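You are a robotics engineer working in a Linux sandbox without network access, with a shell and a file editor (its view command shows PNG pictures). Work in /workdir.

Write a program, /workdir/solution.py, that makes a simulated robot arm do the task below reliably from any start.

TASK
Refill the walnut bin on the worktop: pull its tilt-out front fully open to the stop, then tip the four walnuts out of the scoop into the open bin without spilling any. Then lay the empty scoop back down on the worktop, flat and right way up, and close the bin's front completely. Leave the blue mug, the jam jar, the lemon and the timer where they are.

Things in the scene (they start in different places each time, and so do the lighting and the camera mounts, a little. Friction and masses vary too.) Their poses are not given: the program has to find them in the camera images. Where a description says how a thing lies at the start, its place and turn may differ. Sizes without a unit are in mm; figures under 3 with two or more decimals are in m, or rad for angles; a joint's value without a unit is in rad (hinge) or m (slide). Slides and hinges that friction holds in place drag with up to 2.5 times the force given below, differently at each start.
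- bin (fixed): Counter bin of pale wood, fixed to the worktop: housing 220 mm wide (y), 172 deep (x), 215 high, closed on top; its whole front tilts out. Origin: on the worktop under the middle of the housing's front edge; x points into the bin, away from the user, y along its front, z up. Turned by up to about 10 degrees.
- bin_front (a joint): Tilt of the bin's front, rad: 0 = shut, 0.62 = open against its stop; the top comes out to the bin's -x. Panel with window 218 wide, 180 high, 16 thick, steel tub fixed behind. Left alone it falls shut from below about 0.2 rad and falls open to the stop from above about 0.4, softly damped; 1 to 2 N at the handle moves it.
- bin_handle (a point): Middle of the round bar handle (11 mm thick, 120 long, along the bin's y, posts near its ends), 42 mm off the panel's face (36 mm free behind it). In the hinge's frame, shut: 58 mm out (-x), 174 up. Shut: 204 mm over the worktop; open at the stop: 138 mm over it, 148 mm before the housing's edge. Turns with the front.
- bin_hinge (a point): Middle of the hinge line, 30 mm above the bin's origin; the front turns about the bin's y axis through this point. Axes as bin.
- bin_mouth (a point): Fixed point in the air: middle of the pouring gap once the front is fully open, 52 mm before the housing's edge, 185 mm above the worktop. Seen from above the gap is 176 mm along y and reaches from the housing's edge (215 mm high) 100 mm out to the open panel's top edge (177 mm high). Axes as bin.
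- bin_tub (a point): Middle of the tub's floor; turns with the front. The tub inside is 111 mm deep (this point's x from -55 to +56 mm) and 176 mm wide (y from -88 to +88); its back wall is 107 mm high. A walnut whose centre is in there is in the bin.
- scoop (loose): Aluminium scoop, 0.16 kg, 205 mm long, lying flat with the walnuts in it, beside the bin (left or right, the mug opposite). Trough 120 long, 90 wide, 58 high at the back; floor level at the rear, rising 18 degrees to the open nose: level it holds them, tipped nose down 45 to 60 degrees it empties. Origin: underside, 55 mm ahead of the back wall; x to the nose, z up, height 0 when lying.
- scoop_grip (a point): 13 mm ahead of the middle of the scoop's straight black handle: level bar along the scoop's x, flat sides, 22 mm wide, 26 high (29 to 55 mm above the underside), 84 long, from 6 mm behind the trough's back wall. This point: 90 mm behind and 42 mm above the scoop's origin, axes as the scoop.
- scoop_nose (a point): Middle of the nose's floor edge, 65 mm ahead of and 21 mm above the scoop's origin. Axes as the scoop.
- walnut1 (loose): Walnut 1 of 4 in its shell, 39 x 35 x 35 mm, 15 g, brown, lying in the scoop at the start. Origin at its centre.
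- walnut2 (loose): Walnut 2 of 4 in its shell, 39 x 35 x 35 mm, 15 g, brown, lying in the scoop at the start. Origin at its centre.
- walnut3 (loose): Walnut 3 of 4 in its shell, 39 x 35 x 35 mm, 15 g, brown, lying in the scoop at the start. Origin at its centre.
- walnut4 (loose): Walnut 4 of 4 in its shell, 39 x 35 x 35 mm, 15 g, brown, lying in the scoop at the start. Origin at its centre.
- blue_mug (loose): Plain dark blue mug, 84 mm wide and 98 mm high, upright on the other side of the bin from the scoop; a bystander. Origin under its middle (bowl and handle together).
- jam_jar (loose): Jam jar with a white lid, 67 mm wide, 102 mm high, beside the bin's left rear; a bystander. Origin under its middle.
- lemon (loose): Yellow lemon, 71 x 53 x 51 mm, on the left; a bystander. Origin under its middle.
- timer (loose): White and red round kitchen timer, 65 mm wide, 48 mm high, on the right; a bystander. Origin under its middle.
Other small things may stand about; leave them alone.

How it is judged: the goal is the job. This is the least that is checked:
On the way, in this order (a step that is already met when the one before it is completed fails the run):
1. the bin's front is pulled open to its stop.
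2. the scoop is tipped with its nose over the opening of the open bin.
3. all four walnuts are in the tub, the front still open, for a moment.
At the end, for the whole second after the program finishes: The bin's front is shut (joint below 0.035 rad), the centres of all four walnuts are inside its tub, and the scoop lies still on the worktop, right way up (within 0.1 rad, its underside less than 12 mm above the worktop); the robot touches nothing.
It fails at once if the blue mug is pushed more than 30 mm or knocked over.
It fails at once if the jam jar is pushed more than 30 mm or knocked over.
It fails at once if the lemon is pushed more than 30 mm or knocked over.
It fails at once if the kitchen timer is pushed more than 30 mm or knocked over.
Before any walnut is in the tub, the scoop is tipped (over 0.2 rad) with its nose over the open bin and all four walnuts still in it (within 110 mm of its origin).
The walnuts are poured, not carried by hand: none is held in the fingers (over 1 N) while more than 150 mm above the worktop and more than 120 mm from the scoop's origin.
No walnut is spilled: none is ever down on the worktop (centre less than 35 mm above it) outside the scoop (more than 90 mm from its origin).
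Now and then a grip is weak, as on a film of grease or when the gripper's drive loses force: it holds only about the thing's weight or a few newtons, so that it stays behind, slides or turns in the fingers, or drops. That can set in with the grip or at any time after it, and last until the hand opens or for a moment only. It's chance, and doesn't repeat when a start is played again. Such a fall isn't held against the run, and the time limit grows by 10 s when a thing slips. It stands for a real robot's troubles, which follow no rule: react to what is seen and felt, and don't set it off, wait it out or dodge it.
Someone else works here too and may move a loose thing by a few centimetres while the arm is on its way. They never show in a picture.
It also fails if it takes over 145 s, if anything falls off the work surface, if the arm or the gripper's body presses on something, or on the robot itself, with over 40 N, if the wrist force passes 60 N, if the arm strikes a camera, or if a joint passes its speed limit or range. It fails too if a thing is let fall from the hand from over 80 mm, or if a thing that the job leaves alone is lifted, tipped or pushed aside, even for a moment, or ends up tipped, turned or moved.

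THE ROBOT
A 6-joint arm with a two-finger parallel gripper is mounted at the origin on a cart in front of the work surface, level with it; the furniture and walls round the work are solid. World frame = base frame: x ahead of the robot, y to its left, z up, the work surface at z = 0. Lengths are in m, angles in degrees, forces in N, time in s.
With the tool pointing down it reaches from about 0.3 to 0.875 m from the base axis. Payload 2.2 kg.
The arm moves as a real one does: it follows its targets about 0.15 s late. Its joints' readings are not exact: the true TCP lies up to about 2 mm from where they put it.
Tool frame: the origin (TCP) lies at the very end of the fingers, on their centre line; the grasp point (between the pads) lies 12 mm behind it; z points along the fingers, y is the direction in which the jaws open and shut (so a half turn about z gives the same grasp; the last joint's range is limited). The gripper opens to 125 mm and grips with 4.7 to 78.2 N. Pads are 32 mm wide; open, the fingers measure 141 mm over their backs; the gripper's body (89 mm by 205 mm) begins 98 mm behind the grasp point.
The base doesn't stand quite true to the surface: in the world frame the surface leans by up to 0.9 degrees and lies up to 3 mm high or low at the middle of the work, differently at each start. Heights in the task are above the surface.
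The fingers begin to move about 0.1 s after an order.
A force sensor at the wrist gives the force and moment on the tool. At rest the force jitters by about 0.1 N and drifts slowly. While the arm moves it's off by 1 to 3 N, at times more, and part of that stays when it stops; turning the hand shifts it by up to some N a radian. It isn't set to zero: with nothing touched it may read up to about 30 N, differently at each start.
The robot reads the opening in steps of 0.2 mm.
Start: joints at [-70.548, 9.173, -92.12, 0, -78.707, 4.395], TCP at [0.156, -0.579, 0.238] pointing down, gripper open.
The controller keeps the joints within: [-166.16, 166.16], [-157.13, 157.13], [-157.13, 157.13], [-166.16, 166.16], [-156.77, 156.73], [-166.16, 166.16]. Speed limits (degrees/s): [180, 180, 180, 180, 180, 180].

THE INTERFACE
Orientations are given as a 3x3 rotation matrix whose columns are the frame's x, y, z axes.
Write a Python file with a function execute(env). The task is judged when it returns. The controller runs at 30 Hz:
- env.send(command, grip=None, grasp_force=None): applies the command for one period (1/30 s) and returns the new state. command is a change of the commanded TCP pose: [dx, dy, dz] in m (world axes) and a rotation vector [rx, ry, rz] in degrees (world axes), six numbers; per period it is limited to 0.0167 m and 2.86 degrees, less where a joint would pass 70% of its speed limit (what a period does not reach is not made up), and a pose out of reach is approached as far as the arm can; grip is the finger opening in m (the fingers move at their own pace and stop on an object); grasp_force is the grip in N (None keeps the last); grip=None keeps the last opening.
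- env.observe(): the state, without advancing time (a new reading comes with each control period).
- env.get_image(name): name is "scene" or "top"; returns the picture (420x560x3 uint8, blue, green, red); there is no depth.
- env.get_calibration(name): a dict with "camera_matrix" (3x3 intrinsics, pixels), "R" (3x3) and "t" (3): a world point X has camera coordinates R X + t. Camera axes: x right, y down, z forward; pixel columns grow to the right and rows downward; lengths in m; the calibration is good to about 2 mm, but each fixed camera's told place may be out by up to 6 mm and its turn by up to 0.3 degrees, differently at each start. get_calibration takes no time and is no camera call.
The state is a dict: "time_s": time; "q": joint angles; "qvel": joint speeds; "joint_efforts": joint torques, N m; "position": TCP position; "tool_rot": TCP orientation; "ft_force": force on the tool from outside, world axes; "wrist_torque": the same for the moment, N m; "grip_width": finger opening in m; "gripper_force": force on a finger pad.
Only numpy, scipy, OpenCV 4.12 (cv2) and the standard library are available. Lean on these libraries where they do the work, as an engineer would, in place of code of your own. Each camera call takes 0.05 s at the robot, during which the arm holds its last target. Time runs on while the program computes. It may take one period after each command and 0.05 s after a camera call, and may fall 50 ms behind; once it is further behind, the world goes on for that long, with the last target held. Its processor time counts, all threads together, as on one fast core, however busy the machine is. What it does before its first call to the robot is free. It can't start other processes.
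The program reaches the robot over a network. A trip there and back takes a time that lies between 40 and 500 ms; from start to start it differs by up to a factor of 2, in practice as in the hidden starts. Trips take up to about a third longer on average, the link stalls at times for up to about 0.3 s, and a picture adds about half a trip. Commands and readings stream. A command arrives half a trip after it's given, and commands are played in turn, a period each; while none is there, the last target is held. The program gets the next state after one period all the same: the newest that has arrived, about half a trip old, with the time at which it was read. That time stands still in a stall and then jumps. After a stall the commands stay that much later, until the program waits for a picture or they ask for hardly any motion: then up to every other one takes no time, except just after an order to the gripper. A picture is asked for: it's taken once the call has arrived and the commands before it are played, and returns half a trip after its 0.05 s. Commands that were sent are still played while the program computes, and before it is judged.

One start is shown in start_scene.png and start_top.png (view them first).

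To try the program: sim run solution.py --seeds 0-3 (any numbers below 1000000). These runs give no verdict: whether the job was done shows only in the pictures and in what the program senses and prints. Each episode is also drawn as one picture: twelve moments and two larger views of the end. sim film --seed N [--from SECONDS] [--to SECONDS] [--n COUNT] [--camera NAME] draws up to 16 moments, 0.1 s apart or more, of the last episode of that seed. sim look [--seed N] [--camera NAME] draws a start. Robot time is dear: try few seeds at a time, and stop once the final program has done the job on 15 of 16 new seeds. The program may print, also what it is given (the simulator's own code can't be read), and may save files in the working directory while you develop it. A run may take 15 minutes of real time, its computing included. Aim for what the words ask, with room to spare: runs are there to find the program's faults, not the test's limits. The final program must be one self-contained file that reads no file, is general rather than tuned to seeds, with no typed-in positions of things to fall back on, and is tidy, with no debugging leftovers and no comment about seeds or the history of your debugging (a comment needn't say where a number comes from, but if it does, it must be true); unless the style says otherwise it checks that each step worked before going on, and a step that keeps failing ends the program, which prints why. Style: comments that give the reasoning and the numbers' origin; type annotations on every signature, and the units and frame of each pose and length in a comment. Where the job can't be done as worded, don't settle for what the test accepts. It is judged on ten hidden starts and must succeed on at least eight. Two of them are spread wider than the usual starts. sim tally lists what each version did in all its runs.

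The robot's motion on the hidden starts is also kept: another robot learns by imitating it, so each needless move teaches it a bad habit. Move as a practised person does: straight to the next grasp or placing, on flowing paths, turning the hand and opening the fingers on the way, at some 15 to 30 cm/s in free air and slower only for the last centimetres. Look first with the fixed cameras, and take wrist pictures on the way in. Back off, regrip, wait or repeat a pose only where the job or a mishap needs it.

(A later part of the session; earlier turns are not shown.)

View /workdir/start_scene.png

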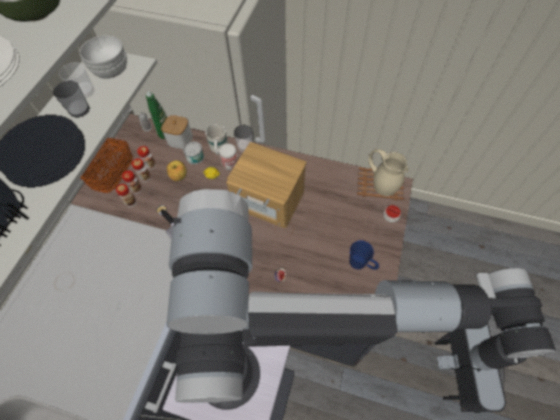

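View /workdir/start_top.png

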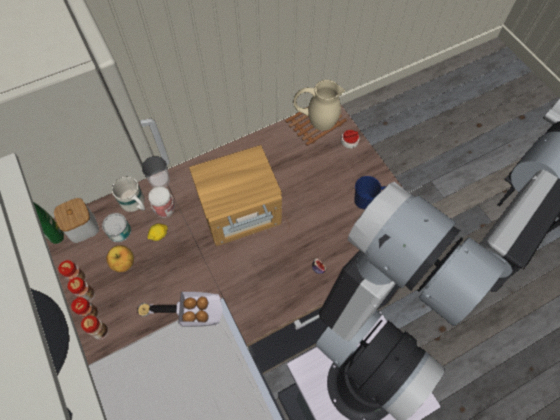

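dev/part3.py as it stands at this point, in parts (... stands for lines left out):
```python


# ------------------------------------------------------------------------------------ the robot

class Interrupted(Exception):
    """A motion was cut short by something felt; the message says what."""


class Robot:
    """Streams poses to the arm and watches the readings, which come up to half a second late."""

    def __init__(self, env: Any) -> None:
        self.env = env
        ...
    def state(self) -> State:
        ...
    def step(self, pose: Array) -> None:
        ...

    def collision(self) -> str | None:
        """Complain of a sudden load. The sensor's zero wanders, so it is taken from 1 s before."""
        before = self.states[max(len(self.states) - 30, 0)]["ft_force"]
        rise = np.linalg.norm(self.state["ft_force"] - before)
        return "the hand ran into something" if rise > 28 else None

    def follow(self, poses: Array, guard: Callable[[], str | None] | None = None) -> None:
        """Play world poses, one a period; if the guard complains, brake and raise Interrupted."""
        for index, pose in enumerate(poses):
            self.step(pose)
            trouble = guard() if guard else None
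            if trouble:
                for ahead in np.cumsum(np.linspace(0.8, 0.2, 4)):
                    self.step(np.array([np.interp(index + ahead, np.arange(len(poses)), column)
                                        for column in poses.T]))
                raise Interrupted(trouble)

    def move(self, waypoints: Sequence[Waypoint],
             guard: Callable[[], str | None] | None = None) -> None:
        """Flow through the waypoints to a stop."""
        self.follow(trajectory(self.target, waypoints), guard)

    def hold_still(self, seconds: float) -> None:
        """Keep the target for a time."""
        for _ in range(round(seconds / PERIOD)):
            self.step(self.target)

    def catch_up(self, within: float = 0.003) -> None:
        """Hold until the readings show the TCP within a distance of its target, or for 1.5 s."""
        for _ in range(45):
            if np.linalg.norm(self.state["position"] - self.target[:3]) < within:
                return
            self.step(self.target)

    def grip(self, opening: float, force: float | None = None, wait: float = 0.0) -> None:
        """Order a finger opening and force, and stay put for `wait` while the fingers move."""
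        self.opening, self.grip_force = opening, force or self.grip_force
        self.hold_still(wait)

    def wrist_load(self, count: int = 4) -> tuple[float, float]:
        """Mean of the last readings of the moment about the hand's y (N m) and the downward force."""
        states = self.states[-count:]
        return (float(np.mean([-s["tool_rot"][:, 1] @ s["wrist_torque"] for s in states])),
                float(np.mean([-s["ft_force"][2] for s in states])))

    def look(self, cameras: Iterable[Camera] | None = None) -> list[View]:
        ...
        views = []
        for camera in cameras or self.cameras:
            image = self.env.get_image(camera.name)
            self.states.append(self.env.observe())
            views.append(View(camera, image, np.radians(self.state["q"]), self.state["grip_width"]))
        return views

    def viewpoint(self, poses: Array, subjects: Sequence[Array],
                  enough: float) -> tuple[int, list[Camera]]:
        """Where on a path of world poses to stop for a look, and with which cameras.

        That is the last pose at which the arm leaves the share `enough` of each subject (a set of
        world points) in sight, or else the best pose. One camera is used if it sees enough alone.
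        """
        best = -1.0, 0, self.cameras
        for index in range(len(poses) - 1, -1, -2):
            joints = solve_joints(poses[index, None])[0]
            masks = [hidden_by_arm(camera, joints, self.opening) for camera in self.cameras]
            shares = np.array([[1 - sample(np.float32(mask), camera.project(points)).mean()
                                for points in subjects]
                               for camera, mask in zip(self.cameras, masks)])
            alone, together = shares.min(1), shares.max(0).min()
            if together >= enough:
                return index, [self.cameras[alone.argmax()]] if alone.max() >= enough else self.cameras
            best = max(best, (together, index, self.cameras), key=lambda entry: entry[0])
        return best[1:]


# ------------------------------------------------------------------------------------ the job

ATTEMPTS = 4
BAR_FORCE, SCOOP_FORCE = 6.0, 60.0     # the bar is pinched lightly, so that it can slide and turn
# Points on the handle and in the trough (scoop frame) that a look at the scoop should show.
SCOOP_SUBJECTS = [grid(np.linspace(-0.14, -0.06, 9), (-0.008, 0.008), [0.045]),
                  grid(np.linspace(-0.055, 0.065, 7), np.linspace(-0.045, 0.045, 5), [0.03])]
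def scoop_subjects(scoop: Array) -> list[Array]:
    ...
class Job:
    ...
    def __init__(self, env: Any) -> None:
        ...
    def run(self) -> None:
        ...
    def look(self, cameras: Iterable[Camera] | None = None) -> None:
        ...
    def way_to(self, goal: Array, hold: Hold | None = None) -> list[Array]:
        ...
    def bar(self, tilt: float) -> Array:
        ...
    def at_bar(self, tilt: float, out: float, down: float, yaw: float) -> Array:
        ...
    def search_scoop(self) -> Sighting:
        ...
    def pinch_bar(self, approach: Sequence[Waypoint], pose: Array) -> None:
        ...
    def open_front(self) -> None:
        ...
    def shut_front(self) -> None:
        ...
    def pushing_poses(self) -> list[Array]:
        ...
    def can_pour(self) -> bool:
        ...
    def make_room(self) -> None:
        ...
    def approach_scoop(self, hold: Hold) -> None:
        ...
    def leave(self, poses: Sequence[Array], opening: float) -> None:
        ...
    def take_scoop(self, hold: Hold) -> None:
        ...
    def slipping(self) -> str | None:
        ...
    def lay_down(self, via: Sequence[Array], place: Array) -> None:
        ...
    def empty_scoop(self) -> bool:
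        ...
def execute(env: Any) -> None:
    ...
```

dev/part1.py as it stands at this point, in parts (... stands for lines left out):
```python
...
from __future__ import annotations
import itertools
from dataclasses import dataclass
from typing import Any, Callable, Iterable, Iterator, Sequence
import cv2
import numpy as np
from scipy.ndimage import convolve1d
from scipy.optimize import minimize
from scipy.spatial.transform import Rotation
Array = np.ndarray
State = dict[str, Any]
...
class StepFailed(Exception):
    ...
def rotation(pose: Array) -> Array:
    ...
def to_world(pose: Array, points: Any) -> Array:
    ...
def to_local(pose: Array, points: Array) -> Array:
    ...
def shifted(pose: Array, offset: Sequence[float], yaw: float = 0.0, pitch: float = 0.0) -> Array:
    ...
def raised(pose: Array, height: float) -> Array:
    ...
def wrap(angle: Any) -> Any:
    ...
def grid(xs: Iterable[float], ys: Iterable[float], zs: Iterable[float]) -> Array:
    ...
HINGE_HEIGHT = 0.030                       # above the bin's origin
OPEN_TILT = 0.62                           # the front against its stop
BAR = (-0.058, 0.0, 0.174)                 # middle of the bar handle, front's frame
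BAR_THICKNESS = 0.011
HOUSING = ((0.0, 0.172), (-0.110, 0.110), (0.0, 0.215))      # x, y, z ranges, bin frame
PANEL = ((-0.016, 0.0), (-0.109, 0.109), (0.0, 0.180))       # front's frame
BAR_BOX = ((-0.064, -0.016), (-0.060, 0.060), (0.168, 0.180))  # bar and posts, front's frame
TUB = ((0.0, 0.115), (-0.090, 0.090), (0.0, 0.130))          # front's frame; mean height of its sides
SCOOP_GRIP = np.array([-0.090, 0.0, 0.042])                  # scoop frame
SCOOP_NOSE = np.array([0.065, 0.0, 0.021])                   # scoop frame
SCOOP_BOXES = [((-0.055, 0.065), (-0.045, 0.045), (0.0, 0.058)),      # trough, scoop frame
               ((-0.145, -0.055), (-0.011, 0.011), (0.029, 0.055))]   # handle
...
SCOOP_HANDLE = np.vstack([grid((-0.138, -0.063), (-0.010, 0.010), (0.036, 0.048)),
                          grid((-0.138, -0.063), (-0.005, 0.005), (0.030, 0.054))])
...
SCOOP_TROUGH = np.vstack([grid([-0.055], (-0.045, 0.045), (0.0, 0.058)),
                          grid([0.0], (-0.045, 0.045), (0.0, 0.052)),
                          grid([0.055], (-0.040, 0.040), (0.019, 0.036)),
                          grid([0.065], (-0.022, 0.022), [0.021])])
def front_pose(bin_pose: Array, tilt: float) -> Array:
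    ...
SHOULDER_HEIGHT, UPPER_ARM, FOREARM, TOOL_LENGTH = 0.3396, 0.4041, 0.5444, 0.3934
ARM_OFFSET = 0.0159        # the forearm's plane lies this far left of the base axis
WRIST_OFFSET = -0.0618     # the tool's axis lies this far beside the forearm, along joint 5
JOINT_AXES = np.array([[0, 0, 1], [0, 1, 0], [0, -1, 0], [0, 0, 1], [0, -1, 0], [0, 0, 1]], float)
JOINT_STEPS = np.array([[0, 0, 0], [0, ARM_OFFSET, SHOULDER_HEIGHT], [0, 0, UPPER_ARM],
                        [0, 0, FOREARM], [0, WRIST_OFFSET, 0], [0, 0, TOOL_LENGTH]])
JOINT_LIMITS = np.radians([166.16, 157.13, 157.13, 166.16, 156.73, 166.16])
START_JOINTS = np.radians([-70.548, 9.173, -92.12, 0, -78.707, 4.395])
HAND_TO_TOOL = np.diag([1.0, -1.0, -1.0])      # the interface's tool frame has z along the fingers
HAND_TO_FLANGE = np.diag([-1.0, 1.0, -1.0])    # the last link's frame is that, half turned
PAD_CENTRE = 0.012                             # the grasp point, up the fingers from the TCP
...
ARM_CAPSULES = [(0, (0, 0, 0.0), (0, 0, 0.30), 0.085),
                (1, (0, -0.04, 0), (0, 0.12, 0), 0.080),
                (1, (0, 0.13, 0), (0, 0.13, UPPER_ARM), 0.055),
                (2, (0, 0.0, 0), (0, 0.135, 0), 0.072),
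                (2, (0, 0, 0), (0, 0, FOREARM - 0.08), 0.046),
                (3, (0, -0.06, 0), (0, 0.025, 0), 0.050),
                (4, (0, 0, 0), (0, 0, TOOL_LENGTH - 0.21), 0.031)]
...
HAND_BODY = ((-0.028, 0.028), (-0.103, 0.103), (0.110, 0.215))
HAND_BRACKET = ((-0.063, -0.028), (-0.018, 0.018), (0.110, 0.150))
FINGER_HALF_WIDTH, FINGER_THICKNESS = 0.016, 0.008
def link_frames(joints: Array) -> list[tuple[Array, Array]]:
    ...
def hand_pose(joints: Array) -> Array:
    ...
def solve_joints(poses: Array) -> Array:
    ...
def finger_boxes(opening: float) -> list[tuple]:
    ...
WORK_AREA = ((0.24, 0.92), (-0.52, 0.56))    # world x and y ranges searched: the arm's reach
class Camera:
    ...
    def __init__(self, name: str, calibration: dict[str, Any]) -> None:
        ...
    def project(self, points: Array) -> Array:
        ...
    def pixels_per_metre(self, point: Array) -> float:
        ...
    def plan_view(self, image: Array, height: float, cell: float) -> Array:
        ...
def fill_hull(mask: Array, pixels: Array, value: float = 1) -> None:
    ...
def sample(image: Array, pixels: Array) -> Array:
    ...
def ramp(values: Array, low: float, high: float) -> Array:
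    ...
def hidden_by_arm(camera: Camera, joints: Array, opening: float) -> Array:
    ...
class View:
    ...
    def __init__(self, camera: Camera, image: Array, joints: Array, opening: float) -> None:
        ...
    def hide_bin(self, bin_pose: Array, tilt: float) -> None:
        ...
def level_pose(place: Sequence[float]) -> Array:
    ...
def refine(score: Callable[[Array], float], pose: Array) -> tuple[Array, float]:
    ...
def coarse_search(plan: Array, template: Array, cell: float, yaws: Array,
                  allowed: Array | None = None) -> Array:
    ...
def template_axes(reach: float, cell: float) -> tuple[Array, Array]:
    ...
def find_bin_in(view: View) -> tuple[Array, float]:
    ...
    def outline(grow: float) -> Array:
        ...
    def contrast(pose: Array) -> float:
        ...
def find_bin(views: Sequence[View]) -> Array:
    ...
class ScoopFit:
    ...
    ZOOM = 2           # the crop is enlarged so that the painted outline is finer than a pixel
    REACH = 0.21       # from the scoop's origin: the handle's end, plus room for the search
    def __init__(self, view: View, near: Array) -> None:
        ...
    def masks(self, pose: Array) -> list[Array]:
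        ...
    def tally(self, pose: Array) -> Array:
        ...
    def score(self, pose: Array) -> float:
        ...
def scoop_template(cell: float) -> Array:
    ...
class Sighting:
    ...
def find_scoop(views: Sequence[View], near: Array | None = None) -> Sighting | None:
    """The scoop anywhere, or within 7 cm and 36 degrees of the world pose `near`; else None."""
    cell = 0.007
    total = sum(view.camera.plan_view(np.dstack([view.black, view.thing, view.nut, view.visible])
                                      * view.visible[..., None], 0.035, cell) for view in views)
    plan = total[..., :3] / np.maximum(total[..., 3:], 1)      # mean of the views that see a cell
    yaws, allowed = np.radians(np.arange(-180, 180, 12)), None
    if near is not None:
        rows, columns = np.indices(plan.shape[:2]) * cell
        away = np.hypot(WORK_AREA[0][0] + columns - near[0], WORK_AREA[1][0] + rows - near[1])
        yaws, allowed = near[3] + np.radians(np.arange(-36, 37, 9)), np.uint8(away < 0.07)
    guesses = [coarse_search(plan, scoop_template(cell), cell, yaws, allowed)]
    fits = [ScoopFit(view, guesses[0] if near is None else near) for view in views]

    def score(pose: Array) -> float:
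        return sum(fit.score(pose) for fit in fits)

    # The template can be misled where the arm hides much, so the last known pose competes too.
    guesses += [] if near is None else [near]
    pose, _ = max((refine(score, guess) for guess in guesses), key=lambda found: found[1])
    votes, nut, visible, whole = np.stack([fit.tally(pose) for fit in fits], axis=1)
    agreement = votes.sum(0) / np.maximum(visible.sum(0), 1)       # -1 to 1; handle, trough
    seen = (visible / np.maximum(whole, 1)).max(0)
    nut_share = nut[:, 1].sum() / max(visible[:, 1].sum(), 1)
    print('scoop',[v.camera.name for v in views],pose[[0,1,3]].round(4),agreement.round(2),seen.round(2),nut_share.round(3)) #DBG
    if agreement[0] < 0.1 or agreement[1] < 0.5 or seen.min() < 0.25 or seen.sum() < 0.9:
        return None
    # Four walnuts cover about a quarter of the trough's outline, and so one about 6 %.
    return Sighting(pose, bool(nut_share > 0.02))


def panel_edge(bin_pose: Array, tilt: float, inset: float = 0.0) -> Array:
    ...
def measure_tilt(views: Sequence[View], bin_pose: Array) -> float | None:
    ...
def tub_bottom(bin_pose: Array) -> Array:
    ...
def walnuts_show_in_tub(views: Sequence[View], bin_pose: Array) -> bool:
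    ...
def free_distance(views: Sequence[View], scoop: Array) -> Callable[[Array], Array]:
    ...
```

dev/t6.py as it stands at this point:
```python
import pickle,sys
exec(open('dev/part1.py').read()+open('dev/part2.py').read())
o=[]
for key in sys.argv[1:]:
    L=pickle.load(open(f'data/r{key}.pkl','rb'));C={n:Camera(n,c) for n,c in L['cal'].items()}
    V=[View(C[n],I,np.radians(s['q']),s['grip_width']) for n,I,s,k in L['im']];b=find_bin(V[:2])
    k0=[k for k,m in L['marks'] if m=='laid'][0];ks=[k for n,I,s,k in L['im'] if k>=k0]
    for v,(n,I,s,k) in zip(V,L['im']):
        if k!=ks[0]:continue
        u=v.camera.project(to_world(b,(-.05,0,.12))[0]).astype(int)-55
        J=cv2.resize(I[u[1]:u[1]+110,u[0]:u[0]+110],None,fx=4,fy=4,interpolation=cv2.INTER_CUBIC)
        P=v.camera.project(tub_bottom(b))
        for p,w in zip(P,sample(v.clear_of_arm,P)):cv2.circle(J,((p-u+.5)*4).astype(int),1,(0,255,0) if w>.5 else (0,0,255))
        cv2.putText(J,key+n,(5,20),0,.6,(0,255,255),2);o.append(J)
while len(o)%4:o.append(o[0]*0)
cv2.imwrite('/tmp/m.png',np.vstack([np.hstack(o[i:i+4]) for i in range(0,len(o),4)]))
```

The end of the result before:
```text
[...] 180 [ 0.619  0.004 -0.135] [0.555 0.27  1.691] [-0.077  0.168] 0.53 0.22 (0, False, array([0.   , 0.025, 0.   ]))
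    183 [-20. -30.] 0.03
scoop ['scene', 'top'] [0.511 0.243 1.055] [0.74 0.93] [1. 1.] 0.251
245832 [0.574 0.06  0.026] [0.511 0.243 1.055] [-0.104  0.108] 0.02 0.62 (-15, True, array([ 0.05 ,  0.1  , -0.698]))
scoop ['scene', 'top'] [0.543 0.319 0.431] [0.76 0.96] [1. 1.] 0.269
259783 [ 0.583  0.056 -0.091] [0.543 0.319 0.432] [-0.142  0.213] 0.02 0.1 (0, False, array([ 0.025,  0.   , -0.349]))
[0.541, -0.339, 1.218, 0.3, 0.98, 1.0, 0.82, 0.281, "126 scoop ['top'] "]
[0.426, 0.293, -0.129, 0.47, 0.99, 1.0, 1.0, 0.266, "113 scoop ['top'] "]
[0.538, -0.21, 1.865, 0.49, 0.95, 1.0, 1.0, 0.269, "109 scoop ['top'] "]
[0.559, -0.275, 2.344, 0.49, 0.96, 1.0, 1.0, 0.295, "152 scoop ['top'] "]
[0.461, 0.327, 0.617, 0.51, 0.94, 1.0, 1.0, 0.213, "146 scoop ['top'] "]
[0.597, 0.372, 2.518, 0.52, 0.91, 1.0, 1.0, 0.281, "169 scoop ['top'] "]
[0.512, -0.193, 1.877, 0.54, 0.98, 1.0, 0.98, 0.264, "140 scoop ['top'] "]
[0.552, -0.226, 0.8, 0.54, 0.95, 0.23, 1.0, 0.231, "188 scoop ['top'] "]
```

```bash
cd /workdir; sed -i 's/if agreement\[0\] < 0.1 or/if agreement[0] < 0.15 or/' dev/part1.py; python3 - <<'E'
s=open('dev/part3.py').read()
s=s[:s.index("# ------------------------------------------------------------------------------------ the job")]
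s=s.replace('''class Interrupted(Exception):
    """A motion was cut short by something felt; the message says what."""
''','''Guard = Callable[[], "str | None"]       # judges the newest readings; names the trouble, if any
Subject = tuple[Array, float]            # world points, and the share of them a look must show


class Interrupted(Exception):
    """A step was cut short by something felt or seen and can be tried again."""
''')
a=s.index("    def follow(");b=s.index("    def hold_still")
s=s[:a]+'''    def move(self, waypoints: Sequence[Waypoint], guard: Guard | None = None,
             opening: float | None = None) -> None:
        """Flow through the waypoints to a stop; if the guard complains, brake and raise.

        The fingers go to `opening` on the way, once they are 7 cm from where they let go.
        """
        poses = trajectory(self.target, waypoints)
        for index, pose in enumerate(poses):
            if opening is not None and np.linalg.norm(pose[:3] - poses[0, :3]) > 0.07:
                self.opening = opening
            self.step(pose)
            trouble = guard() if guard else None
            if trouble:
                for ahead in np.cumsum([0.8, 0.6, 0.4, 0.2]):
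                    self.step(np.array([np.interp(index + ahead, np.arange(len(poses)), column)
                                        for column in poses.T]))
                raise Interrupted(trouble)
        self.opening = self.opening if opening is None else opening

'''+s[b:]
a=s.index("    def catch_up(");b=s.index("    def grip(")
s=s[:a]+'''    def catch_up(self) -> None:
        """Hold until the readings show the TCP within 4 mm of its target, or for 1.5 s."""
        for _ in range(45):
            if np.linalg.norm(self.state["position"] - self.target[:3]) < 0.004:
                return
            self.step(self.target)

'''+s[b:]
a=s.index("    def wrist_load(");b=s.index("    def look(")
s=s[:a]+s[b:]
s=s[:s.index("    def viewpoint(")]+'''    def viewpoint(self, poses: Array, subjects: Sequence[Subject],
                  opening: float) -> tuple[int, list[Camera]]:
        """At which of some world poses of the hand to stop for a look, and with which cameras.

        That is the last pose at which the arm leaves enough of each subject in sight, or else
        the best one. One camera is used if it sees enough alone.
        """
        best = -1.0, 0, self.cameras
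        for index, joints in reversed(list(enumerate(solve_joints(poses)))):
            clear = [1 - np.float32(hidden_by_arm(camera, joints, opening)) for camera in self.cameras]
            enough = np.array([[sample(mask, camera.project(points)).mean() / share
                                for points, share in subjects]
                               for camera, mask in zip(self.cameras, clear)])
            alone, together = enough.min(1), enough.max(0).min()
            if together >= 1:
                return index, [self.cameras[alone.argmax()]] if alone.max() >= 1 else self.cameras
            best = max(best, (together, index, self.cameras), key=lambda entry: entry[0])
        return best[1:]


class Carry:
    """Feels, through the fingers and the wrist, whether a held scoop is still held level.

    The full scoop weighs on the pads with about 0.15 N m, the empty one with 0.10; one that has
    swung down between them with next to none. The sensor's zero changes as the hand turns, so
    only readings close in time, or from the same pose, are compared.
    """
    SENSOR_TO_PADS = 0.23      # from the ratio of moment to force when pulling the bar

    def __init__(self, robot: Robot, hold: Hold) -> None:
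        self.robot, self.hold = robot, hold
        self.outward: list[State] = []     # readings with the scoop level, on the way to the bin
        self.first = len(robot.states)     # index of the first reading of the present leg

    def moments(self, states: Sequence[State]) -> Array:
        """Nose-down moments at the wrist about the scoop's y axis, N m."""
        return -np.cos(self.hold.turn) * np.array([s["tool_rot"][:, 1] @ s["wrist_torque"]
                                                   for s in states])

    def level(self, states: Sequence[State]) -> list[State]:
        """Those readings in which the hand is within 1.5 degrees of its lean, so not tipping."""
        sine = np.sin(self.hold.lean) * np.cos(self.hold.turn)
        return [s for s in states if abs(s["tool_rot"][2, 0] - sine) < 0.026]

    def grip_trouble(self) -> str | None:
        """Complain if the fingers no longer press on the scoop."""
        state = self.robot.state
        if abs(state["grip_width"] - self.hold.width) > 0.006:
            return "the scoop is not between the fingers"
        if state["gripper_force"] < 8:
            return "the grip has gone weak"
        return self.robot.collision()

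    def came_up(self, before: Sequence[State]) -> bool:
        """Whether the whole scoop now hangs on the hand, given readings from before the grip."""
        now = self.robot.states[-4:]
        weight = np.mean([s["ft_force"][2] for s in before]) - np.mean([s["ft_force"][2] for s in now])
        moment = (self.moments(now).mean() - self.moments(before).mean()
                  - weight * self.SENSOR_TO_PADS * np.sin(self.hold.lean))
        print('heft', round(moment, 3), round(weight, 2), self.robot.state['grip_width']) #DBG
        self.first = len(self.robot.states)
        # Across the trough the pads are at the balance point, so only the 2 N of weight tell.
        return not self.grip_trouble() and (weight > 0.7 if self.hold.by_trough else moment > 0.07)

    def outward_trouble(self) -> str | None:
        """Guard for the way to the bin: a sudden, lasting loss of moment means a swing."""
        self.outward = self.level(self.robot.states[self.first:])
        moments = self.moments(self.outward[-36:])
        if len(moments) == 36:
            self.dbg = max(getattr(self, 'dbg', -1), np.median(moments[:18]) - np.median(moments[18:])) #DBG
        if len(moments) == 36 and np.median(moments[:18]) - np.median(moments[18:]) > 0.125:
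            return "the scoop has turned in the fingers"
        return self.grip_trouble()

    def return_trouble(self) -> str | None:
        """Guard for the way back, which passes the same poses: more is missing than the walnuts."""
        recent = self.level(self.robot.states[self.first:])[-9:]
        if len(recent) == 9:
            places = np.array([s["position"] for s in self.outward])
            twins = [self.outward[np.linalg.norm(places - s["position"], axis=1).argmin()] for s in recent]
            self.dbg2 = max(getattr(self, 'dbg2', -1), np.median(self.moments(twins) - self.moments(recent))) #DBG
            if np.median(self.moments(twins) - self.moments(recent)) > 0.125:
                return "the scoop has turned in the fingers"
        return self.grip_trouble()


# ------------------------------------------------------------------------------------ the job

ATTEMPTS = 5
BAR_FORCE = 6.0            # light, so that the bar can slide and turn between the pads
SCOOP_FORCE = 60.0         # firm, against the moment of the load 7 cm ahead of the pads
SOFT_FORCE = 12.0          # for holding the trough, and for letting a scoop turn as it lands


def scoop_subjects(scoop: Array) -> list[Subject]:
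    """What a look at the scoop at a world pose must show: half its handle and half its trough."""
    handle = grid(np.linspace(-0.14, -0.06, 9), (-0.008, 0.008), [0.045])
    trough = grid(np.linspace(-0.055, 0.065, 7), np.linspace(-0.045, 0.045, 5), [0.03])
    return [(to_world(scoop, handle), 0.5), (to_world(scoop, trough), 0.5)]


class Job:
    """The steps of the task, each with its check, and what is known of the scene between them."""

    def __init__(self, env: Any) -> None:
        self.robot = Robot(env)
        self.first_views = self.views = self.robot.look()
        self.bin = find_bin(self.views)            # world pose
        self.tilt = 0.0                            # of the front, as last left or seen
        for view in self.views:
            view.hide_bin(self.bin, self.tilt)
        seen = find_scoop(self.views)
        # World pose of the scoop; None while the arm hides it, as its start pose may.
        self.scoop = seen.pose if seen and seen.loaded else None

    def run(self) -> None:
        """Do the whole job, going back to whatever step a mishap has undone."""
        for _ in range(ATTEMPTS):
            try:
                if self.tilt < OPEN_TILT - 0.1:
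                    self.make_room()
                    self.open_front()
                self.empty_scoop()
                break
            except Interrupted as trouble:
                print(f"Trying again, since {trouble}.")
        else:
            raise StepFailed(f"the walnuts could not be poured in {ATTEMPTS} attempts")
        self.shut_front()

    # ---- going and looking

    def way_to(self, goal: Array, opening: float, hold: Hold | None = None) -> list[Array]:
        """World poses that lead from the hand's to `goal`, clear of the bin and the furniture."""
        for clearance in (CLEARANCE, 0.004):       # the smaller only in a close spot
            via = Space(self.bin, self.tilt, clearance).route(self.robot.target, goal, opening, hold)
            if via:
                return via
        raise StepFailed("there is no clear way for the arm")

    def look(self, cameras: Iterable[Camera] | None = None) -> None:
        """Take new pictures, and note a front that isn't where it was left."""
        self.views = self.robot.look(cameras)
        tilt = measure_tilt(self.views, self.bin)
        if tilt is not None and abs(tilt - self.tilt) > 0.1:
            self.tilt = tilt
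        for view in self.views:
            view.hide_bin(self.bin, self.tilt)

    def look_on_way(self, goal: Array, opening: float, subjects: Sequence[Subject],
                    suitable: Callable[[Array], Array]) -> None:
        """Set out for a world pose, and look from the last spot on the way that shows the subjects.

        `suitable` tells for world poses (n, 5) whether the hand may stop there.
        """
        corners = [self.robot.target, *self.way_to(goal, opening), goal]
        way = np.vstack([np.linspace(a, b, 2 + int(np.linalg.norm((b - a)[:3]) / 0.02))[1:]
                         for a, b in itertools.pairwise(corners)])
        stops = np.flatnonzero(suitable(way))
        index, cameras = self.robot.viewpoint(way[stops], subjects, opening)
        self.robot.move(freely(*way[:stops[index] + 1]), opening=opening)
        self.look(cameras)

    def search_scoop(self) -> Sighting:
        """Find the scoop anywhere, from above the bar, where the arm leaves both sides in sight."""
        for height in (0.08, 0.16):
            perch = self.at_bar(OPEN_TILT, 0.05, -height, self.easy_yaw())
            self.robot.move(freely(*self.way_to(perch, self.robot.opening), perch))
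            self.look()
            seen = find_scoop(self.views)
            if seen:
                self.scoop = seen.pose
                return seen
        raise StepFailed("the scoop is not to be seen lying flat on the worktop")

    # ---- the front

    def at_bar(self, tilt: float, out: float, down: float, yaw: float) -> Array:
        """World pose of the upright hand, its TCP `out` before the bar and `down` below it."""
        bar = to_world(front_pose(self.bin, tilt), BAR)[0]
        return np.r_[bar + rotation(self.bin) @ [-out, 0, -down], yaw, 0]

    def easy_yaw(self) -> float:
        """The hand's present yaw, changed only as far as the last joint needs in front of the bin."""
        azimuth = np.arctan2(self.bin[1], self.bin[0])
        return float(np.clip(self.robot.target[3], azimuth - 2.3, azimuth + 2.3))

    def open_front(self) -> None:
        """Pinch the bar from above, pull it along its arc to the stop, and let go.

        The fingers tell that they had the bar; the next look tells that the front stayed open.
        """
        robot = self.robot
        yaw = self.bin[3] + np.copysign(np.pi / 2, robot.target[3] - self.bin[3])
        # At a 40 mm opening the 8 mm finger passes through the middle of the 36 mm behind the bar.
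        # Pulled 3 mm outward throughout, it errs toward the yielding bar and not the panel, and
        # ends by pressing the front to its stop; the arm gives way at some 2 N a millimetre.
        pinch, *arc = (self.at_bar(tilt, 0.003, PAD_CENTRE + 0.003, yaw)
                       for tilt in np.linspace(self.tilt, OPEN_TILT, 9))
        above = raised(pinch, 0.045)
        try:
            robot.move(freely(*self.way_to(above, 0.040), above) + [(pinch, CLOSE_SPEED)],
                       robot.collision, opening=0.040)
            robot.grip(0.0, BAR_FORCE, wait=0.25)
            if self.scoop is None:
                self.find_hidden_scoop()
            robot.move([(pose, 0.12) for pose in arc], robot.collision)
            if abs(robot.state["grip_width"] - BAR_THICKNESS) > 0.005:
                raise Interrupted("the bar was not between the fingers")
        except Interrupted:
            robot.grip(0.028, wait=0.2)
            robot.move(freely(raised(robot.target, 0.08)))
            self.look()
            raise
        robot.grip(0.028, wait=0.2)                # any wider and a finger would touch the panel
        self.tilt = OPEN_TILT

    def find_hidden_scoop(self) -> None:
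        """With the hand at the bar, look for a scoop that the arm hid, before the front swings out."""
        for camera in self.robot.cameras:
            self.look([camera])
            seen = find_scoop(self.views)
            if seen and seen.loaded:
                self.scoop = seen.pose
                if not self.can_pour():
                    raise Interrupted("the scoop lies in the way of the front")
                return

    def pushing_poses(self) -> list[Array]:
        """World poses of the hand for shutting the front: one short of the bar, then its arc."""
        yaw = self.easy_yaw()                      # closed fingers can push at any yaw
        touch = (BAR_THICKNESS / 2 + FINGER_HALF_WIDTH * abs(np.cos(yaw - self.bin[3]))
                 + FINGER_THICKNESS * abs(np.sin(yaw - self.bin[3])))
        # Early on the bar moves more up than in, and friction would lock it unless the fingers
        # rise faster than it does. The push ends 2 mm short: the front's weight holds it shut.
        depths = np.interp(np.arange(9), [0, 4], [0.027, 0.014])
        return [self.at_bar(self.tilt, touch + 0.020, 0.043, yaw),
                *(self.at_bar(tilt, touch + 0.002, depth, yaw)
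                  for tilt, depth in zip(np.linspace(self.tilt, 0, 9), depths))]

    def shut_front(self) -> None:
        """Push the bar along its arc with closed fingers, draw back, and see the front shut."""
        robot = self.robot
        for _ in range(ATTEMPTS):
            before, *arc = self.pushing_poses()
            via = self.way_to(before, 0.0) if np.linalg.norm(before - robot.target) > 0.03 else []
            try:
                robot.move(freely(*via, before) + [(pose, 0.11) for pose in arc],
                           robot.collision, opening=0.0)
            except Interrupted as trouble:
                print(f"The push was cut short, since {trouble}.")
            away = robot.target + np.r_[rotation(self.bin) @ [-0.06, 0, 0.03], 0, 0]
            robot.move(freely(away))
            _, cameras = robot.viewpoint(away[None], [(panel_edge(self.bin, 0.0), 0.3)], 0.0)
            tilt = measure_tilt(robot.look(cameras), self.bin)
            if tilt is None or tilt > 0.035:       # it may still have been sinking shut
                tilt = measure_tilt(robot.look(), self.bin)
            self.tilt = OPEN_TILT if tilt is None else tilt
            if self.tilt <= 0.035:
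                return
        raise StepFailed("the front is not seen to shut")

    # ---- the scoop

    def can_pour(self) -> bool:
        """Whether the scoop, where it lies, can be taken and poured once the front is open."""
        return plan_pour(self.scoop, Space(self.bin, OPEN_TILT), self.robot.target) is not None

    def make_room(self) -> None:
        """With the front still shut, move the scoop aside if the open front would block it."""
        if self.scoop is None or self.can_pour():
            return
        hold = hold_for_clearing(self.scoop, self.bin, self.first_views + self.views)
        if hold is None:
            raise StepFailed("the scoop lies too close to the bin for the hand to take it")
        self.approach_scoop(hold)
        if not Space(self.bin, 0.0, 0.004).allows(hold.hand(self.scoop)[None], hold.opening):
            raise Interrupted("the scoop has been moved closer to the bin")
        place = place_for_clearing(self.scoop, hold, self.bin, self.first_views + self.views)
        if place is None:
            self.search_scoop()
            raise Interrupted("no free place for the scoop was seen")
        print('clear', hold, place - self.scoop) #DBG
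        self.take_scoop(hold)
        self.robot.move([(raised(hold.hand(place), 0.015), 0.15), (hold.hand(place), 0.05)])
        self.robot.grip(hold.opening, wait=0.25)
        self.scoop = place

    def approach_scoop(self, hold: Hold) -> None:
        """Go toward the scoop and look again from as near as it can be seen: it may have moved."""
        grasp = hold.hand(self.scoop)
        self.look_on_way(grasp, hold.opening,
                         [*scoop_subjects(self.scoop), (panel_edge(self.bin, self.tilt), 0.3)],
                         lambda way: (np.linalg.norm(way[:, :3] - grasp[:3], axis=1) < 0.25)
                         & (way[:, 2] > 0.08))
        seen = find_scoop(self.views, self.scoop)
        if seen is None:
            self.search_scoop()
            raise Interrupted("the scoop was not where it had been")
        self.scoop = seen.pose

    def take_scoop(self, hold: Hold) -> Carry:
        """Grip the scoop and lift it 15 mm, where the wrist must feel its load before going on.

        A scoop that slips at this height tilts by 10 degrees at most and keeps its walnuts.
        """
        robot, grasp = self.robot, hold.hand(self.scoop)
        above, carry = raised(grasp, 0.04), Carry(robot, hold)
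        try:
            robot.move(freely(*self.way_to(above, hold.opening), above) + [(grasp, CLOSE_SPEED)],
                       robot.collision, opening=hold.opening)
            robot.grip(0.0, SOFT_FORCE * 2 if hold.by_trough else SCOOP_FORCE, wait=0.3)
            robot.move([(raised(grasp, 0.015), 0.06)])
            robot.catch_up()
            before = [s for s in robot.states if s["grip_width"] > hold.opening - 0.003][-6:]
            if not carry.came_up(before):
                robot.grip(0.0, SOFT_FORCE)
                robot.move([(grasp, CLOSE_SPEED)])
                raise Interrupted("the scoop did not come up firmly")
        except Interrupted:
            robot.grip(hold.opening, wait=0.25)
            robot.move(freely(raised(robot.target, 0.02)))
            raise
        return carry

    def choose_plan(self) -> Plan:
        """Plan the pour; if the scoop now lies under the open front, shut that to make room."""
        for clearance in (CLEARANCE, 0.007):
            plan = plan_pour(self.scoop, Space(self.bin, OPEN_TILT, clearance), self.robot.target)
            if plan:
                return plan
        self.shut_front()
        raise Interrupted("the scoop lies in the way of the front")

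    def empty_scoop(self) -> None:
        """Take the scoop, pour, lay it back, and see that the walnuts went into the tub."""
        robot = self.robot
        if self.scoop is None:
            self.search_scoop()
        plan, expected = self.choose_plan(), self.scoop
        self.approach_scoop(plan.hold)
        if self.tilt < OPEN_TILT - 0.1:
            raise Interrupted("the front has not stayed open")
        if np.linalg.norm((self.scoop - expected) * [1, 1, 0, 0.1, 0]) > 0.007:
            plan = self.choose_plan()
        print('plan', np.degrees([plan.hold.lean, wrap(plan.hold.turn), wrap(plan.heading)]).round()) #DBG
        hold, grasp = plan.hold, plan.hold.hand(self.scoop)
        level, *tipping = (hold.hand(pouring_pose(self.bin, plan.heading, tilt))
                           for tilt in np.linspace(0, POUR_TILT, 7))
        carry = self.take_scoop(hold)
        mark('carry') #DBG
        via = self.way_to(level, hold.width, hold)
        try:
            robot.move(freely(*via) + [(pose, 0.10) for pose in tipping], carry.outward_trouble)
            robot.hold_still(0.5)                  # for the last walnut to roll off
            mark('back') #DBG
            carry.first = len(robot.states)
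            # Empty, the scoop needs less grip, and then gives way if it meets the worktop early.
            robot.grip(0.0, SOFT_FORCE * 2)
            robot.move(freely(*tipping[-2::-1], *via[::-1], raised(grasp, 0.015)) + [(grasp, 0.05)],
                       carry.return_trouble)
        except Interrupted as trouble:
            print(f"Laying the scoop down, since {trouble}.")
            self.land_slipped_scoop(hold)
        print('sag', getattr(carry, 'dbg', 0), getattr(carry, 'dbg2', 0)) #DBG
        robot.grip(hold.opening, wait=0.25)
        mark('laid') #DBG
        self.check_pour()

    def land_slipped_scoop(self, hold: Hold) -> None:
        """Lay a scoop that may hang nose down between the pads back where it came from.

        The pads come down on an arc round the nose's place. At whatever angle the scoop hangs,
        its nose lands there and it turns level as the hand draws back.
        """
        robot, grasp = self.robot, hold.hand(self.scoop)
        robot.catch_up()
        if robot.state["grip_width"] < hold.width / 2:
            return                                 # it has fallen; the look will tell where
        reach = np.linalg.norm(SCOOP_NOSE - SCOOP_GRIP)
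        space = Space(self.bin, self.tilt, 0.004)
        arc = [hold.hand(shifted(self.scoop, (reach * (1 - np.cos(angle)) + 0.0, 0,
                                              reach * np.sin(angle) - SCOOP_GRIP[2] * angle / 1.5)))
               for angle in np.radians(np.arange(80, -1, -10))]
        arc = [pose for pose in arc[:-1] if pose[2] < robot.target[2] + 0.01
               and space.allows(pose[None], hold.width)] + [grasp]
        # At this height the hanging nose clears the loose things.
        height = 0.11 + reach if robot.target[2] > 0.13 else robot.target[2]
        via = [raised(pose, max(height, robot.target[2]) - pose[2]) for pose in (robot.target, arc[0])]
        robot.move(freely(*via, raised(arc[0], 0.02)))
        robot.grip(0.0, SOFT_FORCE)
        robot.move([(pose, 0.10) for pose in arc])

    def check_pour(self) -> None:
        """On the way to the front, see the scoop lie flat and empty, and walnuts in the tub."""
        start = self.robot.target
        self.look_on_way(self.pushing_poses()[0], 0.0,
                         [*scoop_subjects(self.scoop), (tub_bottom(self.bin), 0.6)],
                         lambda way: np.linalg.norm(way[:, :3] - start[:3], axis=1) > 0.08)
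        seen = find_scoop(self.views, self.scoop) or self.search_scoop()
        self.scoop = seen.pose
        if seen.loaded:
            raise Interrupted("there are walnuts left in the scoop")
        if not walnuts_show_in_tub(self.views, self.bin):
            self.search_scoop()
            if not walnuts_show_in_tub(self.views, self.bin):
                raise StepFailed("the scoop is empty, but no walnuts show in the tub")


def execute(env: Any) -> None:
    """Entry point: do the job, or say why it could not be done."""
    try:
        Job(env).run()
        print("Done: walnuts show in the tub, the scoop lies empty, and the front is shut.")
    except StepFailed as failure:
        print(f"Stopped: {failure}.")
'''
open('dev/part3.py','w').write(s)
E
cat > dev/go.sh <<'E'
cd /workdir; cat dev/part[123].py dev/wrapper.py $2 > dev/try.py; sim run dev/try.py --seeds $1 | grep -v -e drawn -e printed: | sed 's/peaks (forces smoothed over 0.04 s; joint_speed as a share of its limit)//'
E
sh dev/go.sh 3,6,7,11,103,120
```

```text
seed 3: ran (38.15 s, 0.79 s of it while the program computed)
  : {'wrist_N': 10.29, 'joint_speed': 0.53}
    key 245832
    scoop ['scene', 'top'] [0.511  0.2435 1.0546] [0.74 0.93] [1. 1.] 0.251
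    tilt 0.0 0.61
    scoop ['scene'] [0.5144 0.2439 1.0511] [0.53 0.9 ] [1.   0.97] 0.152
    clear Hold(lean=np.float64(-0.2617993877991494), turn=0.0, by_trough=True) [ 0.05    0.1     0.     -0.6981  0.    ]
    heft -0.078 2.24 0.090029
    tilt 0.6 0.52
    scoop ['scene'] [0.5668 0.3403 0.3561] [0.52 0.92] [1.   0.72] 0.138
    plan [0. 0. 0.]
    heft 0.153 1.74 0.021866999999999998
    sag 0.06422337702507598 0.06583246539687211
    tilt 0.6 0.54
    scoop ['scene', 'top'] [0.5643 0.3372 0.3559] [0.78 0.94] [1. 1.] 0.0
    tub 0.76 38
    tilt 0.0 0.75
    Done: walnuts show in the tub, the scoop lies empty, and the front is shut.
seed 6: ran (28.12 s, 0.3 s of it while the program computed)
  : {'wrist_N': 9.19, 'joint_speed': 0.55}
    key 215265
    scoop ['scene', 'top'] [ 0.4992 -0.2572 -0.2683] [0.64 0.96] [0.84 1.  ] 0.167
    tilt 0.61 0.65
    scoop ['scene', 'top'] [ 0.5001 -0.2595 -0.2954] [0.56 0.88] [0.74 0.56] 0.157
    plan [10.  0. 15.]
    heft 0.186 2.18 0.02167
    sag 0.09240001287422017 0.09313103366930464
    tilt 0.41 0.28
    scoop ['scene'] [ 0.5012 -0.2568 -0.2967] [0.56 0.95] [1. 1.] 0.0
    tub 0.43 54
    tilt 0.0 0.55
    Done: walnuts show in the tub, the scoop lies empty, and the front is shut.
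seed 7: ran (33.27 s, 0.59 s of it while the program computed)
  : {'wrist_N': 8.74, 'joint_speed': 0.49}
    key 259783
    scoop ['scene', 'top'] [0.543  0.3188 0.4315] [0.76 0.96] [1. 1.] 0.269
    tilt 0.01 0.86
    scoop ['top'] [0.5421 0.3191 0.4402] [0.73 0.96] [0.74 0.79] 0.291
    clear Hold(lean=np.float64(0.0), turn=0.0, by_trough=False) [0.025 0.05  0.    0.    0.   ]
    heft 0.155 2.41 0.02167
    tilt 0.61 0.55
    scoop ['scene'] [0.5706 0.3701 0.4174] [0.34 0.9 ] [1.  0.6] 0.153
    plan [ 0.  0. 15.]
    heft 0.155 2.52 0.02167
    sag 0.07347008256865128 0.07931002195008995
    tilt 0.61 0.63
    scoop ['scene', 'top'] [0.5683 0.3704 0.4231] [0.77 0.97] [1. 1.] 0.0
    tub 0.13 44
    tilt 0.61 0.65
    scoop ['scene', 'top'] [0.5683 0.3708 0.4264] [0.75 0.97] [1. 1.] 0.0
    tub 0.03 23
    Stopped: the scoop is empty, but no walnuts show in the tub.
seed 11: ran (31.17 s, 0.47 s of it while the program computed)
  : {'wrist_N': 16.87, 'joint_speed': 0.42}
    key 234269
    scoop ['scene', 'top'] [0.6683 0.4509 2.4604] [-0.58  0.26] [1. 1.] 0.454
    tilt 0.06 0.67
    scoop ['scene'] [ 0.3996 -0.2638 -2.7791] [0.39 0.93] [1. 1.] 0.219
    tilt 0.59 0.45
    scoop ['scene', 'top'] [ 0.4033 -0.2636 -2.784 ] [0.29 0.9 ] [0.55 1.  ] 0.251
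    plan [-10.   0.   0.]
    heft 0.082 1.09 0.021866999999999998
    sag 0.02084876237570138 0.04616507551943584
    tilt 0.59 0.4
    scoop ['scene'] [ 0.3969 -0.2635 -2.7779] [0.42 0.96] [1. 1.] 0.0
    tub 0.55 40
    tilt 0.0 0.63
    Done: walnuts show in the tub, the scoop lies empty, and the front is shut.
seed 103: ran (75.17 s, 2.13 s of it while the program computed)
  : {'wrist_N': 11.5, 'joint_speed': 0.46}
    key 240704
    scoop ['scene', 'top'] [ 0.4777 -0.2283 -2.5604] [0.55 0.87] [1.  0.6] 0.284
    tilt 0.0 0.97
    scoop ['scene', 'top'] [ 0.4747 -0.2302 -2.5729] [0.22 0.95] [0.58 1.  ] 0.268
    clear Hold(lean=np.float64(-0.2617993877991494), turn=3.141592653589793, by_trough=False) [-0.1  -0.05  0.    0.    0.  ]
    heft 0.137 1.94 0.021866999999999998
    tilt 0.61 0.93
    scoop ['scene', 'top'] [ 0.3727 -0.2763 -2.5593] [0.13 0.94] [0.46 1.  ] 0.221
    tilt 0.6 0.88
    scoop ['scene', 'top'] [ 0.3713 -0.2761 -2.5669] [0.37 0.95] [1. 1.] 0.233
    Trying again, since the scoop was not where it had been.
    tilt 0.61 0.93
    scoop ['scene', 'top'] [ 0.3726 -0.2756 -2.5625] [0.26 0.93] [0.54 1.  ] 0.226
    plan [   0. -180.  -45.]
    heft 0.162 2.3 0.021866999999999998
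    Laying the scoop down, since the scoop has turned in the fingers.
    sag 0.12838861302214308 0
    tilt 0.6 0.93
    scoop ['scene', 'top'] [ 0.369  -0.2723 -2.5603] [0.39 0.95] [0.97 1.  ] 0.232
    Trying again, since there are walnuts left in the scoop.
    tilt 0.61 0.92
    scoop ['scene', 'top'] [ 0.3695 -0.2727 -2.549 ] [0.23 0.94] [0.54 1.  ] 0.224
    plan [   0. -180.  -45.]
    heft 0.169 2.09 0.021866999999999998
    Laying the scoop down, since the scoop has turned in the fingers.
    sag 0.128491855186747 0
    tilt 0.61 0.93
    scoop ['scene', 'top'] [ 0.3667 -0.2693 -2.5383] [0.41 0.96] [0.93 1.  ] 0.233
    Trying again, since there are walnuts left in the scoop.
    tilt 0.61 0.92
    scoop ['scene', 'top'] [ 0.3669 -0.2693 -2.5405] [0.25 0.95] [0.54 1.  ] 0.224
    plan [   0. -180.  -45.]
    heft 0.158 2.64 0.021866999999999998
    Laying the scoop down, since the scoop has turned in the fingers.
    sag 0.13382366710670418 0
    tilt 0.6 0.93
    scoop ['scene', 'top'] [ 0.3642 -0.2655 -2.5307] [0.44 0.95] [0.93 1.  ] 0.226
    Trying again, since there are walnuts left in the scoop.
    tilt 0.61 0.91
    scoop ['scene', 'top'] [ 0.3647 -0.2656 -2.5417] [0.3  0.94] [0.53 1.  ] 0.217
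    plan [   0. -180.  -45.]
    heft 0.164 1.99 0.021866999999999998
    Laying the scoop down, since the scoop has turned in the fingers.
    sag 0.14023811977991157 0
    tilt 0.61 0.93
    scoop ['scene', 'top'] [ 0.3618 -0.2614 -2.5384] [0.44 0.95] [0.92 1.  ] 0.23
    Trying again, since there are walnuts left in the scoop.
    Stopped: the walnuts could not be poured in 5 attempts.
seed 120: ran (33.58 s, 0.77 s of it while the program computed)
  : {'wrist_N': 11.43, 'joint_speed': 0.45}
    key 242401
    scoop ['scene', 'top'] [ 0.5107 -0.2402 -2.0269] [0.58 0.94] [1. 1.] 0.243
    tilt 0.0 0.94
    scoop ['top'] [ 0.5115 -0.2393 -2.0241] [0.75 0.92] [1.   0.62] 0.279
    clear Hold(lean=np.float64(0.0), turn=3.141592653589793, by_trough=True) [ 0.025  -0.125   0.      0.3491  0.    ]
    heft -0.083 1.89 0.090029
    tilt 0.6 0.79
    scoop ['scene', 'top'] [ 0.5373 -0.3658 -1.6608] [0.66 0.93] [0.6  0.95] 0.211
    plan [   0. -180.  -30.]
    heft 0.107 2.21 0.021866999999999998
    sag 0.0854817287300914 0.05542094730931107
    tilt 0.6 0.84
    scoop ['scene', 'top'] [ 0.5391 -0.3641 -1.6463] [0.41 0.96] [1. 1.] 0.0
    tub 0.47 59
    tilt 0.0 0.96
    Done: walnuts show in the tub, the scoop lies empty, and the front is shut.
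6 run
```

```bash
cd /workdir; python3 dev/t6.py 259783 215265 234269; cat > dev/plot.py <<'E'
import pickle,sys,numpy as np,cv2
rows=[]
for key in sys.argv[1:]:
    L=pickle.load(open(f'data/r{key}.pkl','rb'));S=[x[3] for x in L['log']];t=np.array([s['time_s'] for s in S]);W=1700;H=260
    I=np.full((H,W,3),255,'u1');X=t*W/38
    T=np.array([s['tool_rot'].T@s['wrist_torque'] for s in S]);F=np.array([s['ft_force'] for s in S])
    for k in range(-4,5):cv2.line(I,(0,H//2+k*30),(W,H//2+k*30),(225,225,225))
    for k in range(0,38,2):cv2.putText(I,str(k),(int(k*W/38),H-3),0,.4,(0,0,0))
    def pl(y,c):cv2.polylines(I,[np.c_[X,np.clip(H/2-y,-5,H+5)].astype('i')],False,c)
    pl((F[:,2]-F[0,2])*10,(200,200,120));pl((T[:,1]-T[0,1])*300,(0,0,255));pl(np.array([s['q'][5] for s in S])*.7,(0,150,0));pl(np.array([s['position'][2] for s in S])*400-120,(0,0,0));pl(np.array([s['gripper_force'] for s in S])-120,(255,0,255))
    cv2.putText(I,key+' red Ty .1/line, cyan Fz 3N/line, green q6, black z',(5,15),0,.5,(0,0,0));rows.append(I)
cv2.imwrite('/tmp/p.png',np.vstack(rows))
E
python3 dev/plot.py 240704 234269 242401 215265 259783
```

View /tmp/m.png

View /tmp/p.png

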